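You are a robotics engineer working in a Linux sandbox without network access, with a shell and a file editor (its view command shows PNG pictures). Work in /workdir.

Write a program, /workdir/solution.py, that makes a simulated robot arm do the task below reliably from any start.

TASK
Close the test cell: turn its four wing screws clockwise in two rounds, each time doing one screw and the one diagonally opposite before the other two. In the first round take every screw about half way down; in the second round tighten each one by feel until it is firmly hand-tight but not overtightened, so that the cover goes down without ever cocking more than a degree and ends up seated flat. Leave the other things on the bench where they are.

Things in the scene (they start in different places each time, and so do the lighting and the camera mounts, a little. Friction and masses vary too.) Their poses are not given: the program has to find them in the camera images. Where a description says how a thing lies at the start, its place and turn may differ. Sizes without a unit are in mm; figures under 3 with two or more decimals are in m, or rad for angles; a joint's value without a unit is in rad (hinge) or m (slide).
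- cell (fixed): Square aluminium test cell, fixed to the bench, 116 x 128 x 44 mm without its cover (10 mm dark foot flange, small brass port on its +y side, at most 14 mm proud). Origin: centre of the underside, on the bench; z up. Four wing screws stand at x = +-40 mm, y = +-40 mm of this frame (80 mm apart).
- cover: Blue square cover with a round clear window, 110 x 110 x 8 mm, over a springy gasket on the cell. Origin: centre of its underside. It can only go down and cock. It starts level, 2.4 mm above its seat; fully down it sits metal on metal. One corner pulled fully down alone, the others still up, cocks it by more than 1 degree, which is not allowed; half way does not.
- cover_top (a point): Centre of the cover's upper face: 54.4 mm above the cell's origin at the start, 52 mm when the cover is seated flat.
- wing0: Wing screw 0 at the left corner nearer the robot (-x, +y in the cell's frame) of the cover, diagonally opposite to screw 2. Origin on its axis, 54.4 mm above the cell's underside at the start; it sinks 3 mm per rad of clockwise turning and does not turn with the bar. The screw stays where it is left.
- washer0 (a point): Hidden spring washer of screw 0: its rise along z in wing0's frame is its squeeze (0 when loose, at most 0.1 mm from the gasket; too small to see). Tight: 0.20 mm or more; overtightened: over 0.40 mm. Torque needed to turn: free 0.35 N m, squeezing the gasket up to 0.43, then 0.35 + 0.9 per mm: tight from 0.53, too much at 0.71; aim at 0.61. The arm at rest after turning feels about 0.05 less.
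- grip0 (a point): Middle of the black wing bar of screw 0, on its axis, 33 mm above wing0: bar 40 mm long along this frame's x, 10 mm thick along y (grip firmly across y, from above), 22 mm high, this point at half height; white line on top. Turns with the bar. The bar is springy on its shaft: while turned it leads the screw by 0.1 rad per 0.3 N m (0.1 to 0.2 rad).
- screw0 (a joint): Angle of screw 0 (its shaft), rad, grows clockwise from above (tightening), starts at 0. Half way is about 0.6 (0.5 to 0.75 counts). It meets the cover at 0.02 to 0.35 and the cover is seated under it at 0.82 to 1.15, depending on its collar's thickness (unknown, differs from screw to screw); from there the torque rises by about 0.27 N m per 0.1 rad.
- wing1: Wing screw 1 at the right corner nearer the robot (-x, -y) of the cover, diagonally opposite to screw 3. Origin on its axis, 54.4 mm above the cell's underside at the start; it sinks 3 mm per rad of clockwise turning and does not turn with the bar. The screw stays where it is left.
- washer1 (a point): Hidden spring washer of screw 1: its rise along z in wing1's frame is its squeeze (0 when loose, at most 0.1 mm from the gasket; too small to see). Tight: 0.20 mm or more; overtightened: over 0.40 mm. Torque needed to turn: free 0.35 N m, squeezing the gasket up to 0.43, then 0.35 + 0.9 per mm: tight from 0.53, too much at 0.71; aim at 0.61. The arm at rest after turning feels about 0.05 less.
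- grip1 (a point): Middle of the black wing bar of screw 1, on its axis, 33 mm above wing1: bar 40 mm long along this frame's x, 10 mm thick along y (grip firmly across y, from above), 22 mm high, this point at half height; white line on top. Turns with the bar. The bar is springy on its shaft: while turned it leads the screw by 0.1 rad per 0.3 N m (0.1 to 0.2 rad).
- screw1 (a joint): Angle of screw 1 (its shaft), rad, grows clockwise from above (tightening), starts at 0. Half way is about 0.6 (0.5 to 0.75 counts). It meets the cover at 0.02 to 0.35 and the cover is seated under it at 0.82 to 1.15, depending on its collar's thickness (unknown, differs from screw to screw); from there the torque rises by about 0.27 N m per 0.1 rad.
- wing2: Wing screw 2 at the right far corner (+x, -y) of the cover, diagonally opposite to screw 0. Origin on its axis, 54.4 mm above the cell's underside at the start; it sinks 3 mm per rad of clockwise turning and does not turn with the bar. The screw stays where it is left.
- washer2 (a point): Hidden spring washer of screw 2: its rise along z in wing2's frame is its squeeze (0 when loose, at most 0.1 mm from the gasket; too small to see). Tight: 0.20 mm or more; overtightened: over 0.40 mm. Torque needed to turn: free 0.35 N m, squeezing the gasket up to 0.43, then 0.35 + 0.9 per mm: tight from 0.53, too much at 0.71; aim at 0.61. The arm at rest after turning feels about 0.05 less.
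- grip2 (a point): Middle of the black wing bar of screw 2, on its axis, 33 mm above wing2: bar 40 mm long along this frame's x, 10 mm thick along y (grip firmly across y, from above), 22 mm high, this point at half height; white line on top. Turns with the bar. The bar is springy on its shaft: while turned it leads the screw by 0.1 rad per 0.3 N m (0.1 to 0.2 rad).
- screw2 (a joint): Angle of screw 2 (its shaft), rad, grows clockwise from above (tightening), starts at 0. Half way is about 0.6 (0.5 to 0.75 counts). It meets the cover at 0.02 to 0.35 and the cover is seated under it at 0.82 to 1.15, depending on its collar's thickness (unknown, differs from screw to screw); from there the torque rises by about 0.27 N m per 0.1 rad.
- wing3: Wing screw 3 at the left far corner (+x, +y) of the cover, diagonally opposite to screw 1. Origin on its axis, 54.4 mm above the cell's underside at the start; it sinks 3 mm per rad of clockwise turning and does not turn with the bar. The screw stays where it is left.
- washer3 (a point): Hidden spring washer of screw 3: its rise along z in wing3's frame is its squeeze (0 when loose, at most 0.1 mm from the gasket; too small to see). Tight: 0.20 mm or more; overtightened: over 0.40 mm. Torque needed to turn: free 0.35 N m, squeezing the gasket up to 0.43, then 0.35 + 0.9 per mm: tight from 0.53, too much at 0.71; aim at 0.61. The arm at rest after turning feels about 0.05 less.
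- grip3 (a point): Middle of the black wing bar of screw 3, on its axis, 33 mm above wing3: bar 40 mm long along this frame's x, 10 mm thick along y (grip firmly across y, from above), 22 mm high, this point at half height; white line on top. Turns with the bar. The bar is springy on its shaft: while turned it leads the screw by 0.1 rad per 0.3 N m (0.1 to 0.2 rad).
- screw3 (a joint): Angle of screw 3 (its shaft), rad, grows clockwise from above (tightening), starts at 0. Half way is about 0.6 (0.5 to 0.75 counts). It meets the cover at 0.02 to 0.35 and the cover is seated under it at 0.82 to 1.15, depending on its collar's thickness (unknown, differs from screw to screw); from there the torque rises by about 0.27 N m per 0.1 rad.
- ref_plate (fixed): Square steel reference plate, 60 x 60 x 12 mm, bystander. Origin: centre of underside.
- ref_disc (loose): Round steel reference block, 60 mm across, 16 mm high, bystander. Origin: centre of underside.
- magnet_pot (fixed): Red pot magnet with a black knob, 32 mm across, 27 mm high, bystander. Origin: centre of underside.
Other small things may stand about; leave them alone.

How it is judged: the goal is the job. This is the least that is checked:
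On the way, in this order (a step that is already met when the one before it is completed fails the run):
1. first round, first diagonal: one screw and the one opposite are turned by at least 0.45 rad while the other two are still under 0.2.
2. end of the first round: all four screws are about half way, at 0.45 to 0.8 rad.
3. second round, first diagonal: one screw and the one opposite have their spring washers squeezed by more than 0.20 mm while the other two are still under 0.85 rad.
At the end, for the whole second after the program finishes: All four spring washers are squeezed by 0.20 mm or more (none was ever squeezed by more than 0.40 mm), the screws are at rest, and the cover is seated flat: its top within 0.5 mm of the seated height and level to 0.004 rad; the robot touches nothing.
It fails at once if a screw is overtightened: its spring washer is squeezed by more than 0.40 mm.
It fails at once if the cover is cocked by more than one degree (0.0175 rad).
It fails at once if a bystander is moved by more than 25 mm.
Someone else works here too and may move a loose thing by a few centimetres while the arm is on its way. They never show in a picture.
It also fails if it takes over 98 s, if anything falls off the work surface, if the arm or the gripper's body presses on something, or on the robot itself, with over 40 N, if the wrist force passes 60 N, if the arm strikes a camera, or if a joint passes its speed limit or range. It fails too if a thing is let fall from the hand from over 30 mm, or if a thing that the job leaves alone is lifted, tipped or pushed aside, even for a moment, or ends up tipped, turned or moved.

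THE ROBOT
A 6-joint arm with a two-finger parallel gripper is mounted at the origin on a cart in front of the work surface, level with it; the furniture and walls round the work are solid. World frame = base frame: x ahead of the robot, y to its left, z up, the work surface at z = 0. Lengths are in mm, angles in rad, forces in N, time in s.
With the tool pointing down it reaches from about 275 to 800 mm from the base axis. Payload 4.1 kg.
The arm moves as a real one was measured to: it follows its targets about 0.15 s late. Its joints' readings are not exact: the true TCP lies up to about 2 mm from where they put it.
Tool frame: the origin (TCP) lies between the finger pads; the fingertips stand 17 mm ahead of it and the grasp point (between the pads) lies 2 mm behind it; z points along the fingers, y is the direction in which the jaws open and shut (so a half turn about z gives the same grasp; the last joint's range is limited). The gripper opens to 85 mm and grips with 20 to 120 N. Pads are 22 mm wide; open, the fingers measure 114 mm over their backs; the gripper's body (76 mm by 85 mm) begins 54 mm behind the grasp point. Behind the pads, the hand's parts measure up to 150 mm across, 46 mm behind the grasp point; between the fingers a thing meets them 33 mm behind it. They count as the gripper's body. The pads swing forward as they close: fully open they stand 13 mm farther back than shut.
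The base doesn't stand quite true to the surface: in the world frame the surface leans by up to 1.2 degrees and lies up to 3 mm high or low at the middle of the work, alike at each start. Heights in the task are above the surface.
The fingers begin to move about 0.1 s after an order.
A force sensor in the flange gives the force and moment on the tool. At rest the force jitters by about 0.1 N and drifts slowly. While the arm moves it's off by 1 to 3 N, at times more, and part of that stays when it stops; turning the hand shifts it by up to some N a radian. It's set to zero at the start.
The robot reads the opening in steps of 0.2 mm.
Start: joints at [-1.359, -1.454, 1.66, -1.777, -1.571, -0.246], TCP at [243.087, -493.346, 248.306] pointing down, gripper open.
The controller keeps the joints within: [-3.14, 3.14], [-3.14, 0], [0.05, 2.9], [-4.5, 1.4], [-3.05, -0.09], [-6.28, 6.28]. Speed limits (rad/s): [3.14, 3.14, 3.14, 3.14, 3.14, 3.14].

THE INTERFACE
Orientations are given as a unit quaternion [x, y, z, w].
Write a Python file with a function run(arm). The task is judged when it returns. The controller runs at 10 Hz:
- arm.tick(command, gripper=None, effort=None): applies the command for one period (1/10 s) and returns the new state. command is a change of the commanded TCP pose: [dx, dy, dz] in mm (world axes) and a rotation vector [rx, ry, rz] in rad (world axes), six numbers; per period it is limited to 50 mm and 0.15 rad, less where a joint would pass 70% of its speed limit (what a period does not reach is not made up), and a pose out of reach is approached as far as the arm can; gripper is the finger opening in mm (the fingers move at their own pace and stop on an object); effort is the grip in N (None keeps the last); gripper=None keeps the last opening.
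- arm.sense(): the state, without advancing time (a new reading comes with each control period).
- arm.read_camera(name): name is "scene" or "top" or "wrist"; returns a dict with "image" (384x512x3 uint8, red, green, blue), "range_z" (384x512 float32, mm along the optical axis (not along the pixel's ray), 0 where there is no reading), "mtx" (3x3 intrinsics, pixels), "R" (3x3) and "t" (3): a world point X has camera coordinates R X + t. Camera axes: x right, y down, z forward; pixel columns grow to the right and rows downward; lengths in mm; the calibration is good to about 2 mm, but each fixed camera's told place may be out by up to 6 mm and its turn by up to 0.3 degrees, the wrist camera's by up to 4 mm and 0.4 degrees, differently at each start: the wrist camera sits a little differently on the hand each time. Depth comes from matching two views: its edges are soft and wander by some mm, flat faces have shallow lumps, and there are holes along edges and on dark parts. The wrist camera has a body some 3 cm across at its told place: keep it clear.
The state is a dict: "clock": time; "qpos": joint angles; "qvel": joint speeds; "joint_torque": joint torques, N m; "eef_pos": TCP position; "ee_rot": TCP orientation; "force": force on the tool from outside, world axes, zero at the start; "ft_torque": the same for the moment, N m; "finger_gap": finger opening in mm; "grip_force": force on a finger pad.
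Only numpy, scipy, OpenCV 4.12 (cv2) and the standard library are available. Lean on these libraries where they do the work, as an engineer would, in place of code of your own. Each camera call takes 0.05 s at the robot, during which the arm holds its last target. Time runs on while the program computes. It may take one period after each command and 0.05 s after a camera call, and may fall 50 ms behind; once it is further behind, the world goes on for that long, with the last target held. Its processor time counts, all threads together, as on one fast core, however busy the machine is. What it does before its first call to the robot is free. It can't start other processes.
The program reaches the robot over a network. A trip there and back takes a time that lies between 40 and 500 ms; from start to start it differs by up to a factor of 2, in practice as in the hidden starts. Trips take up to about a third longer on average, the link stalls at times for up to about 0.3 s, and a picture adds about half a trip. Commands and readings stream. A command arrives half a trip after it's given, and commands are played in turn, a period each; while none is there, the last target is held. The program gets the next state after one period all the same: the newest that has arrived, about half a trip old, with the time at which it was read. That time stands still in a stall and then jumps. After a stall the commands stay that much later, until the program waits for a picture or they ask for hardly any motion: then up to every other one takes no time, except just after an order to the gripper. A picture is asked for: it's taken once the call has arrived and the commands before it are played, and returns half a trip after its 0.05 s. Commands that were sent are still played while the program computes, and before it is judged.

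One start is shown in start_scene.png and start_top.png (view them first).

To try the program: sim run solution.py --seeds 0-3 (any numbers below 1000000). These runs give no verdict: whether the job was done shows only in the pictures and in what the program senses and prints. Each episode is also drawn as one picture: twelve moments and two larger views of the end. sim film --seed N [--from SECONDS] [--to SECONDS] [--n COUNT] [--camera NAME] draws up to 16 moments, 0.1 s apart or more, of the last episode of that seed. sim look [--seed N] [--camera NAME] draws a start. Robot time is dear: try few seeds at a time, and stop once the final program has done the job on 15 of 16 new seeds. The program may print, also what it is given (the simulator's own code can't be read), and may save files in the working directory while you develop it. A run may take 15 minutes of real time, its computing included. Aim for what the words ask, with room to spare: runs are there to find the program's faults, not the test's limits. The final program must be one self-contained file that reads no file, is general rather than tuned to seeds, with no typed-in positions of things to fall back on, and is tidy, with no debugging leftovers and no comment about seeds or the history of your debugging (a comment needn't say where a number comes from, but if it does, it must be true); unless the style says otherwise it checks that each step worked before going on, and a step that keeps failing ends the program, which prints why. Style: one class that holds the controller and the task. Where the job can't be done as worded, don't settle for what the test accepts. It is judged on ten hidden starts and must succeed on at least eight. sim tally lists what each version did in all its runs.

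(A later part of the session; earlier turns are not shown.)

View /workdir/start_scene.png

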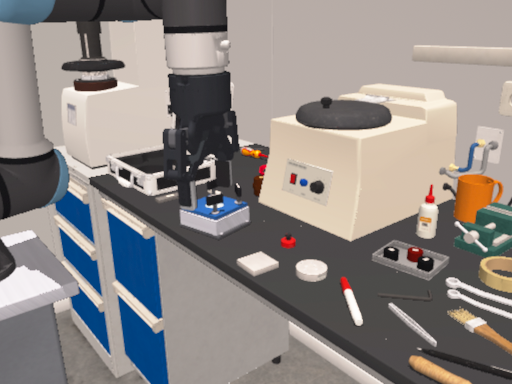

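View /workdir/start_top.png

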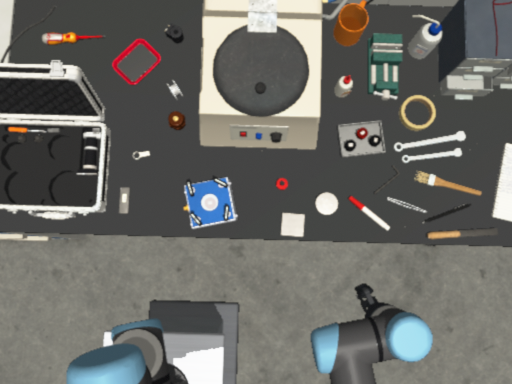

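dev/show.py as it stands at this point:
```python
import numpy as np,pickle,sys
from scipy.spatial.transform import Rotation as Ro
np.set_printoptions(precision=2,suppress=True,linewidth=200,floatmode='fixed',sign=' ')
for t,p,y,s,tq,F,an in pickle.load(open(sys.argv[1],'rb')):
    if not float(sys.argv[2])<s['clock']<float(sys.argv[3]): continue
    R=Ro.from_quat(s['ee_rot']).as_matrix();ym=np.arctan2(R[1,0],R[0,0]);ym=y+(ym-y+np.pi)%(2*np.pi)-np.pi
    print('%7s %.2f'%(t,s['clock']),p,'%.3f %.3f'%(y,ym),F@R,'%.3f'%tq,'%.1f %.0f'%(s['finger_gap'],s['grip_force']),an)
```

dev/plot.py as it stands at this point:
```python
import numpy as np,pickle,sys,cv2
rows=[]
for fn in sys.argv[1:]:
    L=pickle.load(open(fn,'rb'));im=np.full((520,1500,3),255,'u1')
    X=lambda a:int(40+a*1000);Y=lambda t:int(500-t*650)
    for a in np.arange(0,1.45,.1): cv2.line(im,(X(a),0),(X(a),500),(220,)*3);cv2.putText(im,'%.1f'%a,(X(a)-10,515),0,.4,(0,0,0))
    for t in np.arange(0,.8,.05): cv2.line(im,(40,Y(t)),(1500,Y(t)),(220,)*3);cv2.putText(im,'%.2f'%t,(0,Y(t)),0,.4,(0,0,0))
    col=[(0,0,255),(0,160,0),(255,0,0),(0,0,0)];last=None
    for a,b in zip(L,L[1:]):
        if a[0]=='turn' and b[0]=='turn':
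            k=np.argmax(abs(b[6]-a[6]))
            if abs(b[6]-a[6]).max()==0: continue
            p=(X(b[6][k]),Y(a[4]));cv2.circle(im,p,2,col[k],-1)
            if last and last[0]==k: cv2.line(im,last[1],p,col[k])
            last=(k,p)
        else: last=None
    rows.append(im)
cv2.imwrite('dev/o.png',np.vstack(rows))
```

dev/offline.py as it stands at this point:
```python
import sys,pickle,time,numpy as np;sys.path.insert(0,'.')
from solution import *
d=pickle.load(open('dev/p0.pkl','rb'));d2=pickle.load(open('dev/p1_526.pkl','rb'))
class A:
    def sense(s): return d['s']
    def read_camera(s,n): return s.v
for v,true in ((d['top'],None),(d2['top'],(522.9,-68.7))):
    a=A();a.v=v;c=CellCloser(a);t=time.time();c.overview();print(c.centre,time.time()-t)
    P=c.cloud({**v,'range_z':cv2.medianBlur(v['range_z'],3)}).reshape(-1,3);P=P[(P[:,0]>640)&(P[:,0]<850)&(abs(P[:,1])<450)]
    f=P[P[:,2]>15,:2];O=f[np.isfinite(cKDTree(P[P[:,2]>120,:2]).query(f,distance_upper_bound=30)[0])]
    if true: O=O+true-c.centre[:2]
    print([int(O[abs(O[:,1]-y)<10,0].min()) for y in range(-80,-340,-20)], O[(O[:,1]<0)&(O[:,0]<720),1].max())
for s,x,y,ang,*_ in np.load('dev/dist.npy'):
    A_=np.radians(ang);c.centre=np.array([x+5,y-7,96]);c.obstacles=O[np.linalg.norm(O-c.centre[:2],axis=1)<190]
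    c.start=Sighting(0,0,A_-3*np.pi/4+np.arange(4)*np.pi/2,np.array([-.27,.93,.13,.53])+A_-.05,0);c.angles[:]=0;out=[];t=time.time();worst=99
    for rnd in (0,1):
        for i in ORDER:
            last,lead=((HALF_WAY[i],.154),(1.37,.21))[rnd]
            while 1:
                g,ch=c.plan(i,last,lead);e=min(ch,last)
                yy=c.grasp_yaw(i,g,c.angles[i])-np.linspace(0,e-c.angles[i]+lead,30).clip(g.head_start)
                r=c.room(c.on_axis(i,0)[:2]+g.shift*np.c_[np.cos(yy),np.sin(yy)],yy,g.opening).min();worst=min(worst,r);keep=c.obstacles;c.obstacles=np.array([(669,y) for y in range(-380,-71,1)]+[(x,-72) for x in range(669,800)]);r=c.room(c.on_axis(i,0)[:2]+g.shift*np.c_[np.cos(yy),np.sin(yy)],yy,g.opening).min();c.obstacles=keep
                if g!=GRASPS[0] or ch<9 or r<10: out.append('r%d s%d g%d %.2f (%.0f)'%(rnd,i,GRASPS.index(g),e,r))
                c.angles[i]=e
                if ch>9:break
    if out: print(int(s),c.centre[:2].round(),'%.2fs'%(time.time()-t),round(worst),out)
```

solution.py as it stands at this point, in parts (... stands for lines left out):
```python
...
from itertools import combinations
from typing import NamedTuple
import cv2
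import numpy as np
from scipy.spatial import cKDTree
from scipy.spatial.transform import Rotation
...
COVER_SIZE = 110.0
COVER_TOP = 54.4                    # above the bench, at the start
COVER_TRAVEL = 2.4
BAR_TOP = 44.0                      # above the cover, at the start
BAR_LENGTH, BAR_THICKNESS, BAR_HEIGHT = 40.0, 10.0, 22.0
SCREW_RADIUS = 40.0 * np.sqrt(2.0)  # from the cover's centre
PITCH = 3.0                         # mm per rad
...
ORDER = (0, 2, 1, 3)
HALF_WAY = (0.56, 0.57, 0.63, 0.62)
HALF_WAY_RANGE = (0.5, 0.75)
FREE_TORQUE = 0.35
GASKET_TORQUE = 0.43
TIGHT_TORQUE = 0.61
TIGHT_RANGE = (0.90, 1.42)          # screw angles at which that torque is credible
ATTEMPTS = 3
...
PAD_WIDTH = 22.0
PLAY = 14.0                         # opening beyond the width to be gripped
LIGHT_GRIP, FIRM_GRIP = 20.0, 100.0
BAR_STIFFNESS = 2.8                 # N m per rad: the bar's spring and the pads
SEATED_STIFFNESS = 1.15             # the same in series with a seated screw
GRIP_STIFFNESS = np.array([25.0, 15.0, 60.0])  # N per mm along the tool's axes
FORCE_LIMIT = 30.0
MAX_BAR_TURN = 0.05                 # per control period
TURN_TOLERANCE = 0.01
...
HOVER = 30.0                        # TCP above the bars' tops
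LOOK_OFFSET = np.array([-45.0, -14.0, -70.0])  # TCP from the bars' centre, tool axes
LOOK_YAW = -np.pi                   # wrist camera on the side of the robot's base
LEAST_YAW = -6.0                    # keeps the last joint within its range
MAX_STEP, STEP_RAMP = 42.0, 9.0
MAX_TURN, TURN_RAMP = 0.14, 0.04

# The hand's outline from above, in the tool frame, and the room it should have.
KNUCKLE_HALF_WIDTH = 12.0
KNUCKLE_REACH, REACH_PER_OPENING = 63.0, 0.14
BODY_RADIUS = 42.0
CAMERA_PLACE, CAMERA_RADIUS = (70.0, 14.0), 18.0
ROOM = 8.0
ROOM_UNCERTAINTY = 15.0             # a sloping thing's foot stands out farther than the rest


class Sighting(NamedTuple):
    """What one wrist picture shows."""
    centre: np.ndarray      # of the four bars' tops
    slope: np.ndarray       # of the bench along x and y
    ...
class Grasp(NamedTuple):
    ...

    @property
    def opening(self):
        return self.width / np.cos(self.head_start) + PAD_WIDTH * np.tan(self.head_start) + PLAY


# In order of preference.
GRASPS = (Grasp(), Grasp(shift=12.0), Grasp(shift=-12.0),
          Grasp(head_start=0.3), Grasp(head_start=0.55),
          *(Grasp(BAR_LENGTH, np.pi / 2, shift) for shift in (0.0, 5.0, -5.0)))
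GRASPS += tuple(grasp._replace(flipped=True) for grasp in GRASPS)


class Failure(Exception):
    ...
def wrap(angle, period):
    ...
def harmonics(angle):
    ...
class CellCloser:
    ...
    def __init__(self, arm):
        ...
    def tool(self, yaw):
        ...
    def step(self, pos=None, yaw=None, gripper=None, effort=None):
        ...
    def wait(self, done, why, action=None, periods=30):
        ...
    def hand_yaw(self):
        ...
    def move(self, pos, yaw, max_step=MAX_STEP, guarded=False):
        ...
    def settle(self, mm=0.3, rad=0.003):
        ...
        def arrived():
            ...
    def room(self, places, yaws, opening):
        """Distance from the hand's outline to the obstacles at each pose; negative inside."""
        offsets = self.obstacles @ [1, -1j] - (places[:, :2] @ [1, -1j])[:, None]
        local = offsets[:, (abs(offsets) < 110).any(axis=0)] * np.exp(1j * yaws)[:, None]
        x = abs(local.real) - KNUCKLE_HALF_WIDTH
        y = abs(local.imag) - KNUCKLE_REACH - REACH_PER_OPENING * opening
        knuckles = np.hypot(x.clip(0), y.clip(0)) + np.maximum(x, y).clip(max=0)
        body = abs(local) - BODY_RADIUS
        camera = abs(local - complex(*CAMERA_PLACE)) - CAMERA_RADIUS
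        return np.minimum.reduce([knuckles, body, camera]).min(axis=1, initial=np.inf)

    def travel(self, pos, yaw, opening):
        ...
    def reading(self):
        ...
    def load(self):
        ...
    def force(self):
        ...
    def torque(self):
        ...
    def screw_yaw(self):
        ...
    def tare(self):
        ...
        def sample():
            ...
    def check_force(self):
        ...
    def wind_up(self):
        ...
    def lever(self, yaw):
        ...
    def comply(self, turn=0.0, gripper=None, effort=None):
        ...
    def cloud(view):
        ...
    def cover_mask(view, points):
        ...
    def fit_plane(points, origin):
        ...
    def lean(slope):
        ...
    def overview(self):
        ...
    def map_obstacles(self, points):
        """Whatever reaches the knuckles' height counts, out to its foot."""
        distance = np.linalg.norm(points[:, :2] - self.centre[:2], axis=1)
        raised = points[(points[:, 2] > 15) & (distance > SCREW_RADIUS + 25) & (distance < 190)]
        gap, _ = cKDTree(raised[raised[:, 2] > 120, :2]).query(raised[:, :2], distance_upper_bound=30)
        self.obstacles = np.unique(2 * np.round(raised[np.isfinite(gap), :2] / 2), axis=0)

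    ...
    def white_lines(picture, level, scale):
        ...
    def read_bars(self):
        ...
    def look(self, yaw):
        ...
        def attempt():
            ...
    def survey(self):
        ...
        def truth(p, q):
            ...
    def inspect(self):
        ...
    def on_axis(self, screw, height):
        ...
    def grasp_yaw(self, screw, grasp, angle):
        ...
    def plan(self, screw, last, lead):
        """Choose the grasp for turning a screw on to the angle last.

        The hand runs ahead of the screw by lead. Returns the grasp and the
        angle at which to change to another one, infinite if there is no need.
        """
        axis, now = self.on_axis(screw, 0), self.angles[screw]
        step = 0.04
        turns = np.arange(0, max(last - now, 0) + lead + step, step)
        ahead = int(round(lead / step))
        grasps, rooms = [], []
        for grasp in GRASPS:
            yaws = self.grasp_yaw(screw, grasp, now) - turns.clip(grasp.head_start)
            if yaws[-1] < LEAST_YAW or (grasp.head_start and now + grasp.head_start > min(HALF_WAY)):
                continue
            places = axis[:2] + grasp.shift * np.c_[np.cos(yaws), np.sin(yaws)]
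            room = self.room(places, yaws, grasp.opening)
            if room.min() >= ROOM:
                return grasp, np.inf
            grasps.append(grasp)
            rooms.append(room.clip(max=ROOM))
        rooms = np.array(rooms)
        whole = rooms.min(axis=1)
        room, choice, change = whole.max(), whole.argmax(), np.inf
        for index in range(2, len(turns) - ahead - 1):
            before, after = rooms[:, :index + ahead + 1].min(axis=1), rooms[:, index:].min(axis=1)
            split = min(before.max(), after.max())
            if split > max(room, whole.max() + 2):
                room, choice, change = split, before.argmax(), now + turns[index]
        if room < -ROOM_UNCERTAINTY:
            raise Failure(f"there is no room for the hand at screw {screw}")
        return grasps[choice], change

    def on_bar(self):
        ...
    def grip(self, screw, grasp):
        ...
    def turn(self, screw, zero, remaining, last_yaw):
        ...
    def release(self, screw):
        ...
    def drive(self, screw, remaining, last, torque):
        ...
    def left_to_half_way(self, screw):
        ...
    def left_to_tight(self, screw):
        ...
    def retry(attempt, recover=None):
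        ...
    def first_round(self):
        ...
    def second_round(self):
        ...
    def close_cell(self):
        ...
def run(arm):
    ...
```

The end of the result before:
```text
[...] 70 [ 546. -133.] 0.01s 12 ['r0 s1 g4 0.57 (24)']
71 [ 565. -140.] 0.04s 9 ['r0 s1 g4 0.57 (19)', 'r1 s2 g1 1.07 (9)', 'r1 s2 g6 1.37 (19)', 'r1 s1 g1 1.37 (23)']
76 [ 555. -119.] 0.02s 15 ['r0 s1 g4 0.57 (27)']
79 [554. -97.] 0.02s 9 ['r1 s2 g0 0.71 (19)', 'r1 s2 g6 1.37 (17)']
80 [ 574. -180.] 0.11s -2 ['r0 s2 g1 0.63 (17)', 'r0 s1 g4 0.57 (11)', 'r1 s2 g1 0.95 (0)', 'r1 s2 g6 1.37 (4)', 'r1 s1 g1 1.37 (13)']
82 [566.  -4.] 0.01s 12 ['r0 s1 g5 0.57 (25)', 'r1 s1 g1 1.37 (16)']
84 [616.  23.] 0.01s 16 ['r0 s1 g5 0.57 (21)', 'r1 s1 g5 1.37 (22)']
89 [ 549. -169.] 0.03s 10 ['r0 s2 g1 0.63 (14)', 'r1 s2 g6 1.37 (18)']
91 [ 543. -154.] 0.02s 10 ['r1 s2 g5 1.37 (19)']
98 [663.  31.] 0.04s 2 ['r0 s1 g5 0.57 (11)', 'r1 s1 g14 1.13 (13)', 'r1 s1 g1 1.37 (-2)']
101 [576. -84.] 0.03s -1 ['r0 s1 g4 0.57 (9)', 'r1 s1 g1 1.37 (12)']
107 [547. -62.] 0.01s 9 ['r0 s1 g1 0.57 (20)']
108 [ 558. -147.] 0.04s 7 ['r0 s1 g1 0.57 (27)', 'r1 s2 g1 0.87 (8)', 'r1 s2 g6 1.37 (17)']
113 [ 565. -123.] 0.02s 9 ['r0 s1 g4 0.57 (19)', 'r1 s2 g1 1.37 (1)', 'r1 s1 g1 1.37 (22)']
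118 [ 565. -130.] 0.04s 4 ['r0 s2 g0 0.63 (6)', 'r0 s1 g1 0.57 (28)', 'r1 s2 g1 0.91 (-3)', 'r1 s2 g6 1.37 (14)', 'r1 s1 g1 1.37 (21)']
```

```bash
cd /workdir; python3 dev/show.py dev/log_57* 42.6 44.6 | cut -c1-110; python3 dev/show.py dev/log_66* 47 48| cut -c1-110; python3 dev/show.py dev/log_56* 18.6 20| cut -c1-110
```

```text
   turn 42.67 [608.29 -84.53  83.85] -3.793 -3.743 [ 0.75  0.05 -1.07] -0.012 8.1 104 [ 1.35  0.54  0.62  0.62
   turn 42.77 [608.67 -84.07  83.86] -3.843 -3.745 [ 0.43  0.10 -0.16] 0.009 8.1 104 [ 1.35  0.54  0.63  0.62]
   turn 42.87 [609.07 -83.61  83.80] -3.893 -3.766 [ 0.09  0.44  0.31] 0.074 8.1 104 [ 1.35  0.54  0.62  0.62]
   turn 42.98 [609.51 -83.13  83.65] -3.943 -3.811 [ 0.21  0.01  0.29] 0.188 8.1 104 [ 1.35  0.54  0.62  0.62]
   turn 43.08 [609.93 -82.75  83.50] -3.993 -3.862 [ 0.38 -0.07 -0.45] 0.316 8.1 104 [ 1.35  0.54  0.62  0.62]
   turn 43.17 [610.38 -82.38  83.36] -4.043 -3.907 [ 0.78 -0.36 -1.14] 0.423 8.1 104 [ 1.35  0.54  0.63  0.62]
   turn 43.27 [610.71 -82.10  83.30] -4.080 -3.957 [-0.14 -0.45 -0.24] 0.406 8.1 104 [ 1.35  0.54  0.64  0.62]
   turn 43.38 [611.22 -81.76  83.16] -4.130 -4.006 [ 0.62  0.48 -0.36] 0.408 8.1 104 [ 1.35  0.54  0.69  0.62]
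   turn 43.48 [611.76 -81.42  83.04] -4.180 -4.051 [ 0.16  0.51  0.36] 0.413 8.1 104 [ 1.35  0.54  0.74  0.62]
   turn 43.57 [612.27 -81.10  82.86] -4.230 -4.092 [-0.26  0.08  0.33] 0.427 8.1 104 [ 1.35  0.54  0.78  0.62]
   turn 43.68 [612.58 -80.97  82.73] -4.261 -4.149 [-0.96  0.67  0.92] 0.415 8.1 104 [ 1.35  0.54  0.82  0.62]
   turn 43.77 [613.18 -80.71  82.60] -4.311 -4.194 [-0.05  0.43  0.10] 0.440 8.1 104 [ 1.35  0.54  0.88  0.62]
   turn 43.88 [613.62 -80.52  82.49] -4.352 -4.235 [ 0.21 -0.36 -0.12] 0.495 8.1 104 [ 1.35  0.54  0.92  0.62]
   turn 43.98 [613.57 -80.49  82.47] -4.352 -4.278 [ 0.63 -0.04 -0.38] 0.515 8.1 104 [ 1.35  0.54  0.94  0.62]
   turn 44.05 [613.70 -80.45  82.48] -4.361 -4.310 [ 0.75 -0.92 -0.36] 0.539 8.1 104 [ 1.35  0.54  0.97  0.62]
   turn 44.18 [613.66 -80.46  82.50] -4.361 -4.343 [ 1.01 -0.82 -0.86] 0.583 8.1 104 [ 1.35  0.54  1.00  0.62]
   turn 44.27 [613.63 -80.45  82.54] -4.361 -4.352 [ 1.67 -0.64 -0.85] 0.756 8.1 104 [ 1.35  0.54  1.01  0.62]
release 44.38 [612.61 -80.88  82.56] -4.268 -4.357 [ 2.11 -0.56  0.01] 0.888 8.1 104 [ 1.35  0.54  0.96  0.62]
release 44.47 [611.62 -81.41  82.58] -4.175 -4.357 [-0.29 -0.27  0.82] 0.713 8.1 104 [ 1.35  0.54  0.96  0.62]
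release 44.56 [610.69 -82.02  82.61] -4.082 -4.321 [ 0.08  0.08  0.14] 0.471 8.1 104 [ 1.35  0.54  0.96  0.62]
   grip 47.07 [699.31  -4.91 125.01] -3.054 -3.443 [ 0.41  0.20 -0.58] 0.011 24.1 0 [ 1.35  0.57  1.08  0.62]
   grip 47.17 [698.67  -9.74 125.10] -2.976 -3.305 [-0.16  0.60  0.31] -0.003 24.1 0 [ 1.35  0.57  1.08  0.62]
   grip 47.27 [698.35 -12.16 125.15] -2.936 -3.164 [ 0.14  0.41  0.03] 0.014 24.1 0 [ 1.35  0.57  1.08  0.62]
   grip 47.38 [698.22 -12.29 117.14] -2.936 -3.051 [ 0.29  0.37  0.36] -0.006 24.1 0 [ 1.35  0.57  1.08  0.62]
   grip 47.48 [698.08 -12.43 108.24] -2.936 -2.987 [-0.41 -0.01  0.13] -0.005 24.1 0 [ 1.35  0.57  1.08  0.62]
   grip 47.58 [697.94 -12.58  99.35] -2.936 -2.952 [-0.11  0.58 -0.21] 0.013 24.1 0 [ 1.35  0.57  1.08  0.62]
   grip 47.67 [697.79 -12.72  90.45] -2.936 -2.941 [ 0.19 -0.28  0.03] -0.005 24.1 0 [ 1.35  0.57  1.08  0.62]
   grip 18.65 [ 614.06 -220.68  123.99] -2.284 -2.497 [ 0.44 -0.46 -0.19] -0.004 31.2 0 [ 0.57  0.00  0.63  0.
   grip 18.74 [ 613.94 -220.80  116.31] -2.284 -2.404 [ 0.32 -0.09 -0.01] 0.007 31.2 0 [ 0.57  0.00  0.63  0.0
   grip 18.83 [ 613.79 -220.93  107.77] -2.284 -2.338 [ 0.11 -0.28  0.15] -0.011 31.2 0 [ 0.57  0.00  0.63  0.
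   grip 18.94 [ 613.65 -221.07   99.23] -2.284 -2.300 [-0.12  0.08 -0.47] -0.006 31.2 0 [ 0.57  0.00  0.63  0.
   grip 19.03 [ 613.51 -221.20   90.69] -2.284 -2.289 [ 1.40  0.78 -0.95] -0.055 31.2 0 [ 0.57  0.00  0.63  0.
```

```bash
cd /workdir; python3 - <<'E'
s=open('solution.py').read()
def rep(a,b):
    global s
    assert s.count(a)==1,a
    s=s.replace(a,b)
rep('''        self.obstacles = np.unique(2 * np.round(raised[np.isfinite(gap), :2] / 2), axis=0)
''','''        feet = raised[np.isfinite(gap), :2]
        feet = np.vstack([feet + [0, side * SIDE_MARGIN] for side in (-1, 0, 1)])
        self.obstacles = np.unique(2 * np.round(feet / 2), axis=0)
''')
rep('''ROOM = 8.0
ROOM_UNCERTAINTY = 15.0             # a sloping thing's foot stands out farther than the rest''','''SIDE_MARGIN = 13.0                  # added to obstacles along y: they can be wider than they look
ROOM = 2.0                          # wanted from the obstacles' outline, which errs on the large side
LEAST_ROOM = -11.5''')
rep("room < -ROOM_UNCERTAINTY","room < LEAST_ROOM")
open('solution.py','w').write(s)
E
cat > dev/offline.py <<'E'
import sys,pickle,time,numpy as np;sys.path.insert(0,'.')
from solution import *
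d=pickle.load(open('dev/p0.pkl','rb'));d2=pickle.load(open('dev/p1_526.pkl','rb'))
class A:
    def sense(s): return d['s']
    def read_camera(s,n): return s.v
a=A();c=CellCloser(a);true=np.array([522.9,-68.7,0]);a.v=d2['top'];T=c.overview();T=T+true-[*c.centre[:2],0]
W=c.cloud(d2['w'][0][0]);W=W[cv2.dilate((W[...,2]>142).astype('u1'),np.ones((21,21)))==0][::3]+true-[521.7,-66.1,0]
S=np.vstack([T[T[:,0]>645],W[W[:,0]>645]])
BOX=np.array([(669,y) for y in range(-380,-68,1)]+[(x,-69) for x in range(669,800)]);n=0
for s,x,y,ang,*_ in np.load('dev/dist.npy'):
    A_=np.radians(ang);c.centre=np.array([x+5,y-4,96]);c.map_obstacles(S)
    c.start=Sighting(0,0,A_-3*np.pi/4+np.arange(4)*np.pi/2,np.array([-.27,.93,.13,.53])+A_-.03,0);c.angles[:]=0;out=[];t=time.time();worst=99;wt=99
    for rnd in (0,1):
        for i in ORDER:
            last,lead=((HALF_WAY[i],.154),(1.37,.218))[rnd]
            while 1:
                g,ch=c.plan(i,last,lead);e=min(ch,last)
                yy=c.grasp_yaw(i,g,c.angles[i])-np.linspace(0,e-c.angles[i]+lead,30).clip(g.head_start);pl=c.on_axis(i,0)[:2]+g.shift*np.c_[np.cos(yy),np.sin(yy)]
                worst=min(worst,c.room(pl,yy,g.opening).min());keep=c.obstacles;c.obstacles=BOX;r=min(c.room(pl,yy,g.width).min(),c.room(pl[:1],yy[:1],g.opening).min());c.obstacles=keep;wt=min(wt,r)
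                if g!=GRASPS[0] or ch<9 or r<10: out.append('r%d s%d g%d %.2f (%.0f)'%(rnd,i,GRASPS.index(g),e,r))
                c.angles[i]=e
                if ch>9:break
    if out: n+=1;print(int(s),c.centre[:2].round(),'%.2fs'%(time.time()-t),'map %.0f true %.0f'%(worst,wt),out)
print(n)
E
python3 dev/offline.py
```

```text
3 [ 569. -118.] 0.18s map 3 true 16 ['r0 s1 g4 0.57 (16)', 'r1 s2 g1 1.11 (16)', 'r1 s2 g6 1.37 (16)', 'r1 s1 g1 1.37 (19)']
7 [570.  -4.] 0.01s map 10 true 21 ['r0 s1 g1 0.57 (21)']
8 [ 555. -127.] 0.01s map 6 true 17 ['r0 s1 g4 0.57 (23)']
12 [621.  54.] 0.01s map 3 true 12 ['r1 s2 g2 1.37 (inf)']
13 [653.  43.] 0.02s map 3 true 8 ['r0 s1 g5 0.57 (24)', 'r1 s2 g2 1.37 (inf)', 'r1 s1 g14 1.13 (24)', 'r1 s1 g1 1.37 (8)']
14 [ 562. -165.] 0.03s map 2 true 12 ['r0 s1 g4 0.57 (12)', 'r1 s2 g1 1.37 (15)']
25 [ 575. -125.] 0.05s map -5 true 1 ['r0 s2 g1 0.63 (18)', 'r0 s1 g4 0.57 (16)', 'r1 s2 g1 0.99 (1)', 'r1 s2 g6 1.37 (6)', 'r1 s1 g1 1.37 (13)']
28 [661.  68.] 0.01s map 9 true 20 ['r0 s2 g5 0.63 (inf)', 'r1 s2 g8 1.37 (inf)']
43 [ 562. -102.] 0.10s map 3 true 14 ['r0 s1 g4 0.57 (14)']
46 [ 553. -148.] 0.02s map 3 true 16 ['r0 s1 g1 0.57 (19)', 'r1 s2 g1 1.37 (16)']
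50 [539. -91.] 0.02s map 5 true 18 ['r0 s1 g1 0.57 (18)']
53 [ 564. -189.] 0.06s map -3 true 7 ['r0 s1 g4 0.57 (7)', 'r1 s2 g1 1.37 (16)', 'r1 s1 g1 1.37 (19)']
55 [570. -31.] 0.01s map 8 true 21 ['r0 s1 g1 0.57 (21)']
59 [549. -92.] 0.01s map 11 true 19 ['r1 s2 g1 1.37 (19)']
62 [ 565. -187.] 0.05s map -7 true -0 ['r0 s2 g1 0.63 (13)', 'r1 s2 g6 1.37 (-0)', 'r1 s1 g1 1.37 (23)']
70 [ 546. -130.] 0.02s map 3 true 13 ['r0 s1 g3 0.57 (13)']
71 [ 565. -137.] 0.03s map 2 true 14 ['r0 s1 g4 0.57 (19)', 'r1 s2 g1 0.99 (16)', 'r1 s2 g6 1.37 (14)', 'r1 s1 g1 1.37 (25)']
76 [ 555. -116.] 0.01s map 3 true 11 ['r0 s1 g1 0.57 (11)']
79 [554. -94.] 0.02s map 1 true 12 ['r1 s2 g6 1.37 (12)']
80 [ 574. -177.] 0.07s map -7 true 2 ['r0 s2 g1 0.63 (19)', 'r0 s1 g4 0.57 (11)', 'r1 s2 g1 0.95 (2)', 'r1 s2 g6 1.37 (3)', 'r1 s1 g1 1.37 (15)']
82 [566.  -1.] 0.01s map 6 true 15 ['r0 s1 g5 0.57 (25)', 'r1 s1 g1 1.37 (15)']
84 [616.  26.] 0.01s map 6 true 20 ['r0 s1 g5 0.57 (20)', 'r1 s1 g5 1.37 (23)']
89 [ 549. -166.] 0.02s map 4 true 17 ['r0 s2 g1 0.63 (17)', 'r1 s2 g6 1.37 (17)']
91 [ 543. -151.] 0.01s map 2 true 17 ['r1 s2 g1 1.37 (17)']
98 [663.  34.] 0.03s map -4 true -1 ['r0 s1 g6 0.57 (15)', 'r1 s1 g14 1.21 (11)', 'r1 s1 g1 1.37 (-1)']
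101 [576. -81.] 0.02s map -4 true 9 ['r0 s1 g4 0.57 (9)', 'r1 s1 g1 1.37 (14)']
107 [547. -59.] 0.01s map 7 true 20 ['r0 s1 g1 0.57 (20)']
108 [ 558. -144.] 0.03s map 1 true 12 ['r1 s2 g1 0.83 (12)', 'r1 s2 g6 1.37 (14)']
113 [ 565. -120.] 0.03s map 3 true 14 ['r0 s1 g4 0.57 (19)', 'r1 s2 g0 0.99 (14)', 'r1 s2 g6 1.37 (14)', 'r1 s1 g1 1.37 (24)']
118 [ 565. -127.] 0.03s map -4 true 3 ['r0 s2 g1 0.63 (19)', 'r1 s2 g1 0.83 (3)', 'r1 s2 g6 1.37 (9)', 'r1 s1 g1 1.37 (23)']
30
```

```bash
cd /workdir; python3 - <<'E'
s=open('solution.py').read()
def rep(a,b):
    global s
    assert s.count(a)==1,a
    s=s.replace(a,b)
rep('''        x = abs(local.real) - KNUCKLE_HALF_WIDTH
        y = abs(local.imag) - KNUCKLE_REACH - REACH_PER_OPENING * opening
        knuckles = np.hypot(x.clip(0), y.clip(0)) + np.maximum(x, y).clip(max=0)
''','''        x, y, reach = abs(local.real), abs(local.imag), KNUCKLE_REACH + REACH_PER_OPENING * opening
        share = np.maximum(x / KNUCKLE_HALF_WIDTH, y / reach)   # of the way out to the outline
        knuckles = np.where(share < 1, (share - 1) * reach,
                            np.hypot((x - KNUCKLE_HALF_WIDTH).clip(0), (y - reach).clip(0)))
''')
rep("LEAST_ROOM = -11.5","LEAST_ROOM = -20.0")
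rep("Grasp(shift=12.0), Grasp(shift=-12.0)","Grasp(shift=14.0), Grasp(shift=-14.0)")
open('solution.py','w').write(s)
E
python3 dev/offline.py | awk '$8<10 || $9<10' | grep -v "true [12][0-9]"; rm dev/log_*; (cat solution.py; sed 's/EXTRA/pass/' dev/tail.py) > dev/t.py; sim run dev/t.py --seeds 25,53,98; python3 dev/plot.py dev/log_*
```

View /workdir/dev/o.png

```text
13 [653.  43.] 0.02s map 2 true 8 ['r0 s1 g5 0.57 (24)', 'r1 s2 g2 1.37 (inf)', 'r1 s1 g13 1.09 (21)', 'r1 s1 g1 1.37 (8)']
25 [ 575. -125.] 0.06s map -17 true 3 ['r0 s2 g1 0.63 (19)', 'r0 s1 g4 0.57 (16)', 'r1 s2 g1 0.99 (3)', 'r1 s2 g6 1.37 (6)', 'r1 s1 g1 1.37 (14)']
53 [ 564. -189.] 0.05s map -4 true 7 ['r0 s1 g4 0.57 (7)', 'r1 s2 g1 1.37 (17)', 'r1 s1 g1 1.37 (21)']
62 [ 565. -187.] 0.06s map -9 true 4 ['r0 s2 g1 0.63 (14)', 'r1 s2 g10 0.75 (6)', 'r1 s2 g6 1.37 (4)', 'r1 s1 g1 1.37 (24)']
80 [ 574. -177.] 0.06s map -9 true 3 ['r0 s2 g1 0.63 (21)', 'r0 s1 g4 0.57 (11)', 'r1 s2 g1 0.95 (3)', 'r1 s2 g6 1.37 (3)', 'r1 s1 g1 1.37 (17)']
98 [663.  34.] 0.03s map -9 true 1 ['r0 s1 g6 0.57 (15)', 'r1 s1 g14 1.21 (11)', 'r1 s1 g1 1.37 (1)']
101 [576. -81.] 0.02s map -4 true 9 ['r0 s1 g4 0.57 (9)', 'r1 s1 g1 1.37 (16)']
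118 [ 565. -127.] 0.04s map -10 true 5 ['r0 s2 g1 0.63 (21)', 'r1 s2 g1 0.83 (5)', 'r1 s2 g6 1.37 (9)', 'r1 s1 g1 1.37 (24)']
30
seed 25: ran (70.43 s)
  peaks (forces smoothed over 0.04 s; joint_speed as a share of its limit): {'wrist_N': 6.83, 'joint_speed': 0.48}
  printed:
     seen 2.3 [ 577.55 -127.33   97.74] [-0.8  -1.05] -2.439 [-0.381  0.82   0.017  0.42 ]
     seen 5.2 [ 575.97 -130.86   97.67] [-1.09 -1.07] -2.437 [-0.38   0.82   0.022  0.422]
    screw 0 at 0.57 rad, 0.37 N m
      plan 11.5 2 Grasp(width=10.0, turn=0.0, shift=14.0, head_start=0.0, flipped=False) inf room 4.1 [618. -92.  96.] 5155
    screw 2 at 0.64 rad, 0.41 N m
      plan 18.0 1 Grasp(width=10.0, turn=0.0, shift=14.0, head_start=0.0, flipped=False) inf room -2.1 [ 612. -171.   98.] 5155
    screw 1 at 0.58 rad, 0.36 N m
    screw 3 at 0.63 rad, 0.34 N m
     seen 31.6 [ 575.78 -130.89   96.68] [-1.08 -1.07] -2.439 [-0.941  0.253 -0.6   -0.2  ]
    first round, angles seen: [0.56 0.57 0.62 0.62]
    screw 0 at 1.38 rad, 0.62 N m
      plan 40.2 2 Grasp(width=10.0, turn=0.0, shift=14.0, head_start=0.0, flipped=False) 0.9 room -14.8 [618. -92.  96.] 5155
    screw 2 at 0.94 rad, 0.47 N m
      plan 46.2 2 Grasp(width=40.0, turn=1.5707963267948966, shift=5.0, head_start=0.0, flipped=False) inf room -13.5 [618. -92.  96.] 5155
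    screw 2 at 1.06 rad, 0.62 N m
      plan 52.6 1 Grasp(width=10.0, turn=0.0, shift=14.0, head_start=0.0, flipped=False) inf room -0.0 [ 612. -171.   98.] 5155
    screw 1 at 1.31 rad, 0.63 N m
    screw 3 at 1.35 rad, 0.62 N m
     seen 68.9 [ 575.82 -130.87   95.44] [-1.09 -1.08] -2.438 [ 1.403 -0.471 -1.014 -0.908]
    second round, angles seen: [1.36 1.29 1.04 1.33] cover down by 2.2 mm
    closed 68.875
seed 53: ran (60.47 s)
  peaks (forces smoothed over 0.04 s; joint_speed as a share of its limit): {'wrist_N': 7.06, 'joint_speed': 0.48}
  printed:
     seen 2.3 [ 564.58 -193.63   94.4 ] [-0.9  -1.04] -2.096 [-0.043  1.154  0.357  0.756]
     seen 5.2 [ 563.61 -192.14   94.34] [-1.11 -0.96] -2.104 [-0.046  1.157  0.356  0.755]
    screw 0 at 0.57 rad, 0.37 N m
      plan 10.8 2 Grasp(width=10.0, turn=0.0, shift=0.0, head_start=0.0, flipped=False) inf room 20.4 [ 594. -144.   93.] 5686
    screw 2 at 0.63 rad, 0.41 N m
      plan 17.4 1 Grasp(width=10.0, turn=0.0, shift=0.0, head_start=0.55, flipped=False) inf room -6.3 [ 614. -221.   94.] 5686
    screw 1 at 0.58 rad, 0.33 N m
    screw 3 at 0.63 rad, 0.35 N m
     seen 30.2 [ 563.32 -192.35   93.29] [-1.11 -0.98] -2.098 [-0.609  0.618 -0.274  0.126]
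    first round, angles seen: [0.56 0.54 0.63 0.63]
    screw 0 at 1.33 rad, 0.61 N m
      plan 37.1 2 Grasp(width=10.0, turn=0.0, shift=14.0, head_start=0.0, flipped=False) inf room 0.5 [ 594. -144.   93.] 5686
    screw 2 at 1.04 rad, 0.62 N m
      plan 43.9 1 Grasp(width=10.0, turn=0.0, shift=14.0, head_start=0.0, flipped=False) inf room 7.6 [ 614. -221.   94.] 5686
    screw 1 at 1.17 rad, 0.61 N m
    screw 3 at 1.37 rad, 0.62 N m
     seen 59.0 [ 563.41 -192.41   92.1 ] [-1.1  -0.97] -2.098 [-1.365  0.016 -0.676 -0.6  ]
    second round, angles seen: [1.32 1.14 1.03 1.35] cover down by 2.2 mm
    closed 58.9583
seed 98: ran (63.51 s)
  peaks (forces smoothed over 0.04 s; joint_speed as a share of its limit): {'wrist_N': 7.04, 'joint_speed': 0.45}
  printed:
     seen 2.8 [665.04  31.31  95.03] [-0.91 -1.11] -2.479 [-0.421  0.774 -0.024  0.375]
     seen 4.9 [662.49  30.53  94.95] [-1.11 -0.93] -2.486 [-0.423  0.778 -0.02   0.376]
    screw 0 at 0.57 rad, 0.37 N m
      plan 11.0 2 Grasp(width=10.0, turn=0.0, shift=0.0, head_start=0.0, flipped=False) inf room 24.8 [708.  67.  94.] 3336
    screw 2 at 0.64 rad, 0.39 N m
      plan 17.4 1 Grasp(width=40.0, turn=1.5707963267948966, shift=0.0, head_start=0.0, flipped=False) inf room 2.2 [698. -13.  95.] 3336
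    screw 1 at 0.59 rad, 0.31 N m
    screw 3 at 0.63 rad, 0.34 N m
     seen 32.0 [662.12  30.73  93.94] [-1.11 -0.93] -2.477 [-0.982  0.206 -0.641 -0.247]
    first round, angles seen: [0.56 0.57 0.62 0.62]
      plan 32.0 0 Grasp(width=10.0, turn=0.0, shift=0.0, head_start=0.0, flipped=False) inf room 20.6 [619.  -2.  96.] 3336
    screw 0 at 1.35 rad, 0.61 N m
      plan 39.4 2 Grasp(width=10.0, turn=0.0, shift=0.0, head_start=0.0, flipped=False) inf room 3.7 [708.  67.  94.] 3336
    screw 2 at 1.08 rad, 0.61 N m
      plan 45.9 1 Grasp(width=40.0, turn=1.5707963267948966, shift=5.0, head_start=0.0, flipped=True) 1.29 room -6.1 [698. -13.  95.] 3336
    screw 1 at 1.26 rad, 0.62 N m
    screw 3 at 1.37 rad, 0.62 N m
     seen 62.0 [662.04  31.18  92.75] [-1.1  -0.94] -2.476 [ 1.394 -0.473 -1.069 -0.974]
    second round, angles seen: [1.33 1.25 1.05 1.35] cover down by 2.2 mm
    closed 61.975
seed 25 drawn, picture: /workdir/pics/film_15_25.png
seed 53 drawn, picture: /workdir/pics/film_15_53.png
seed 98 drawn, picture: /workdir/pics/film_15_98.png
3 run
```

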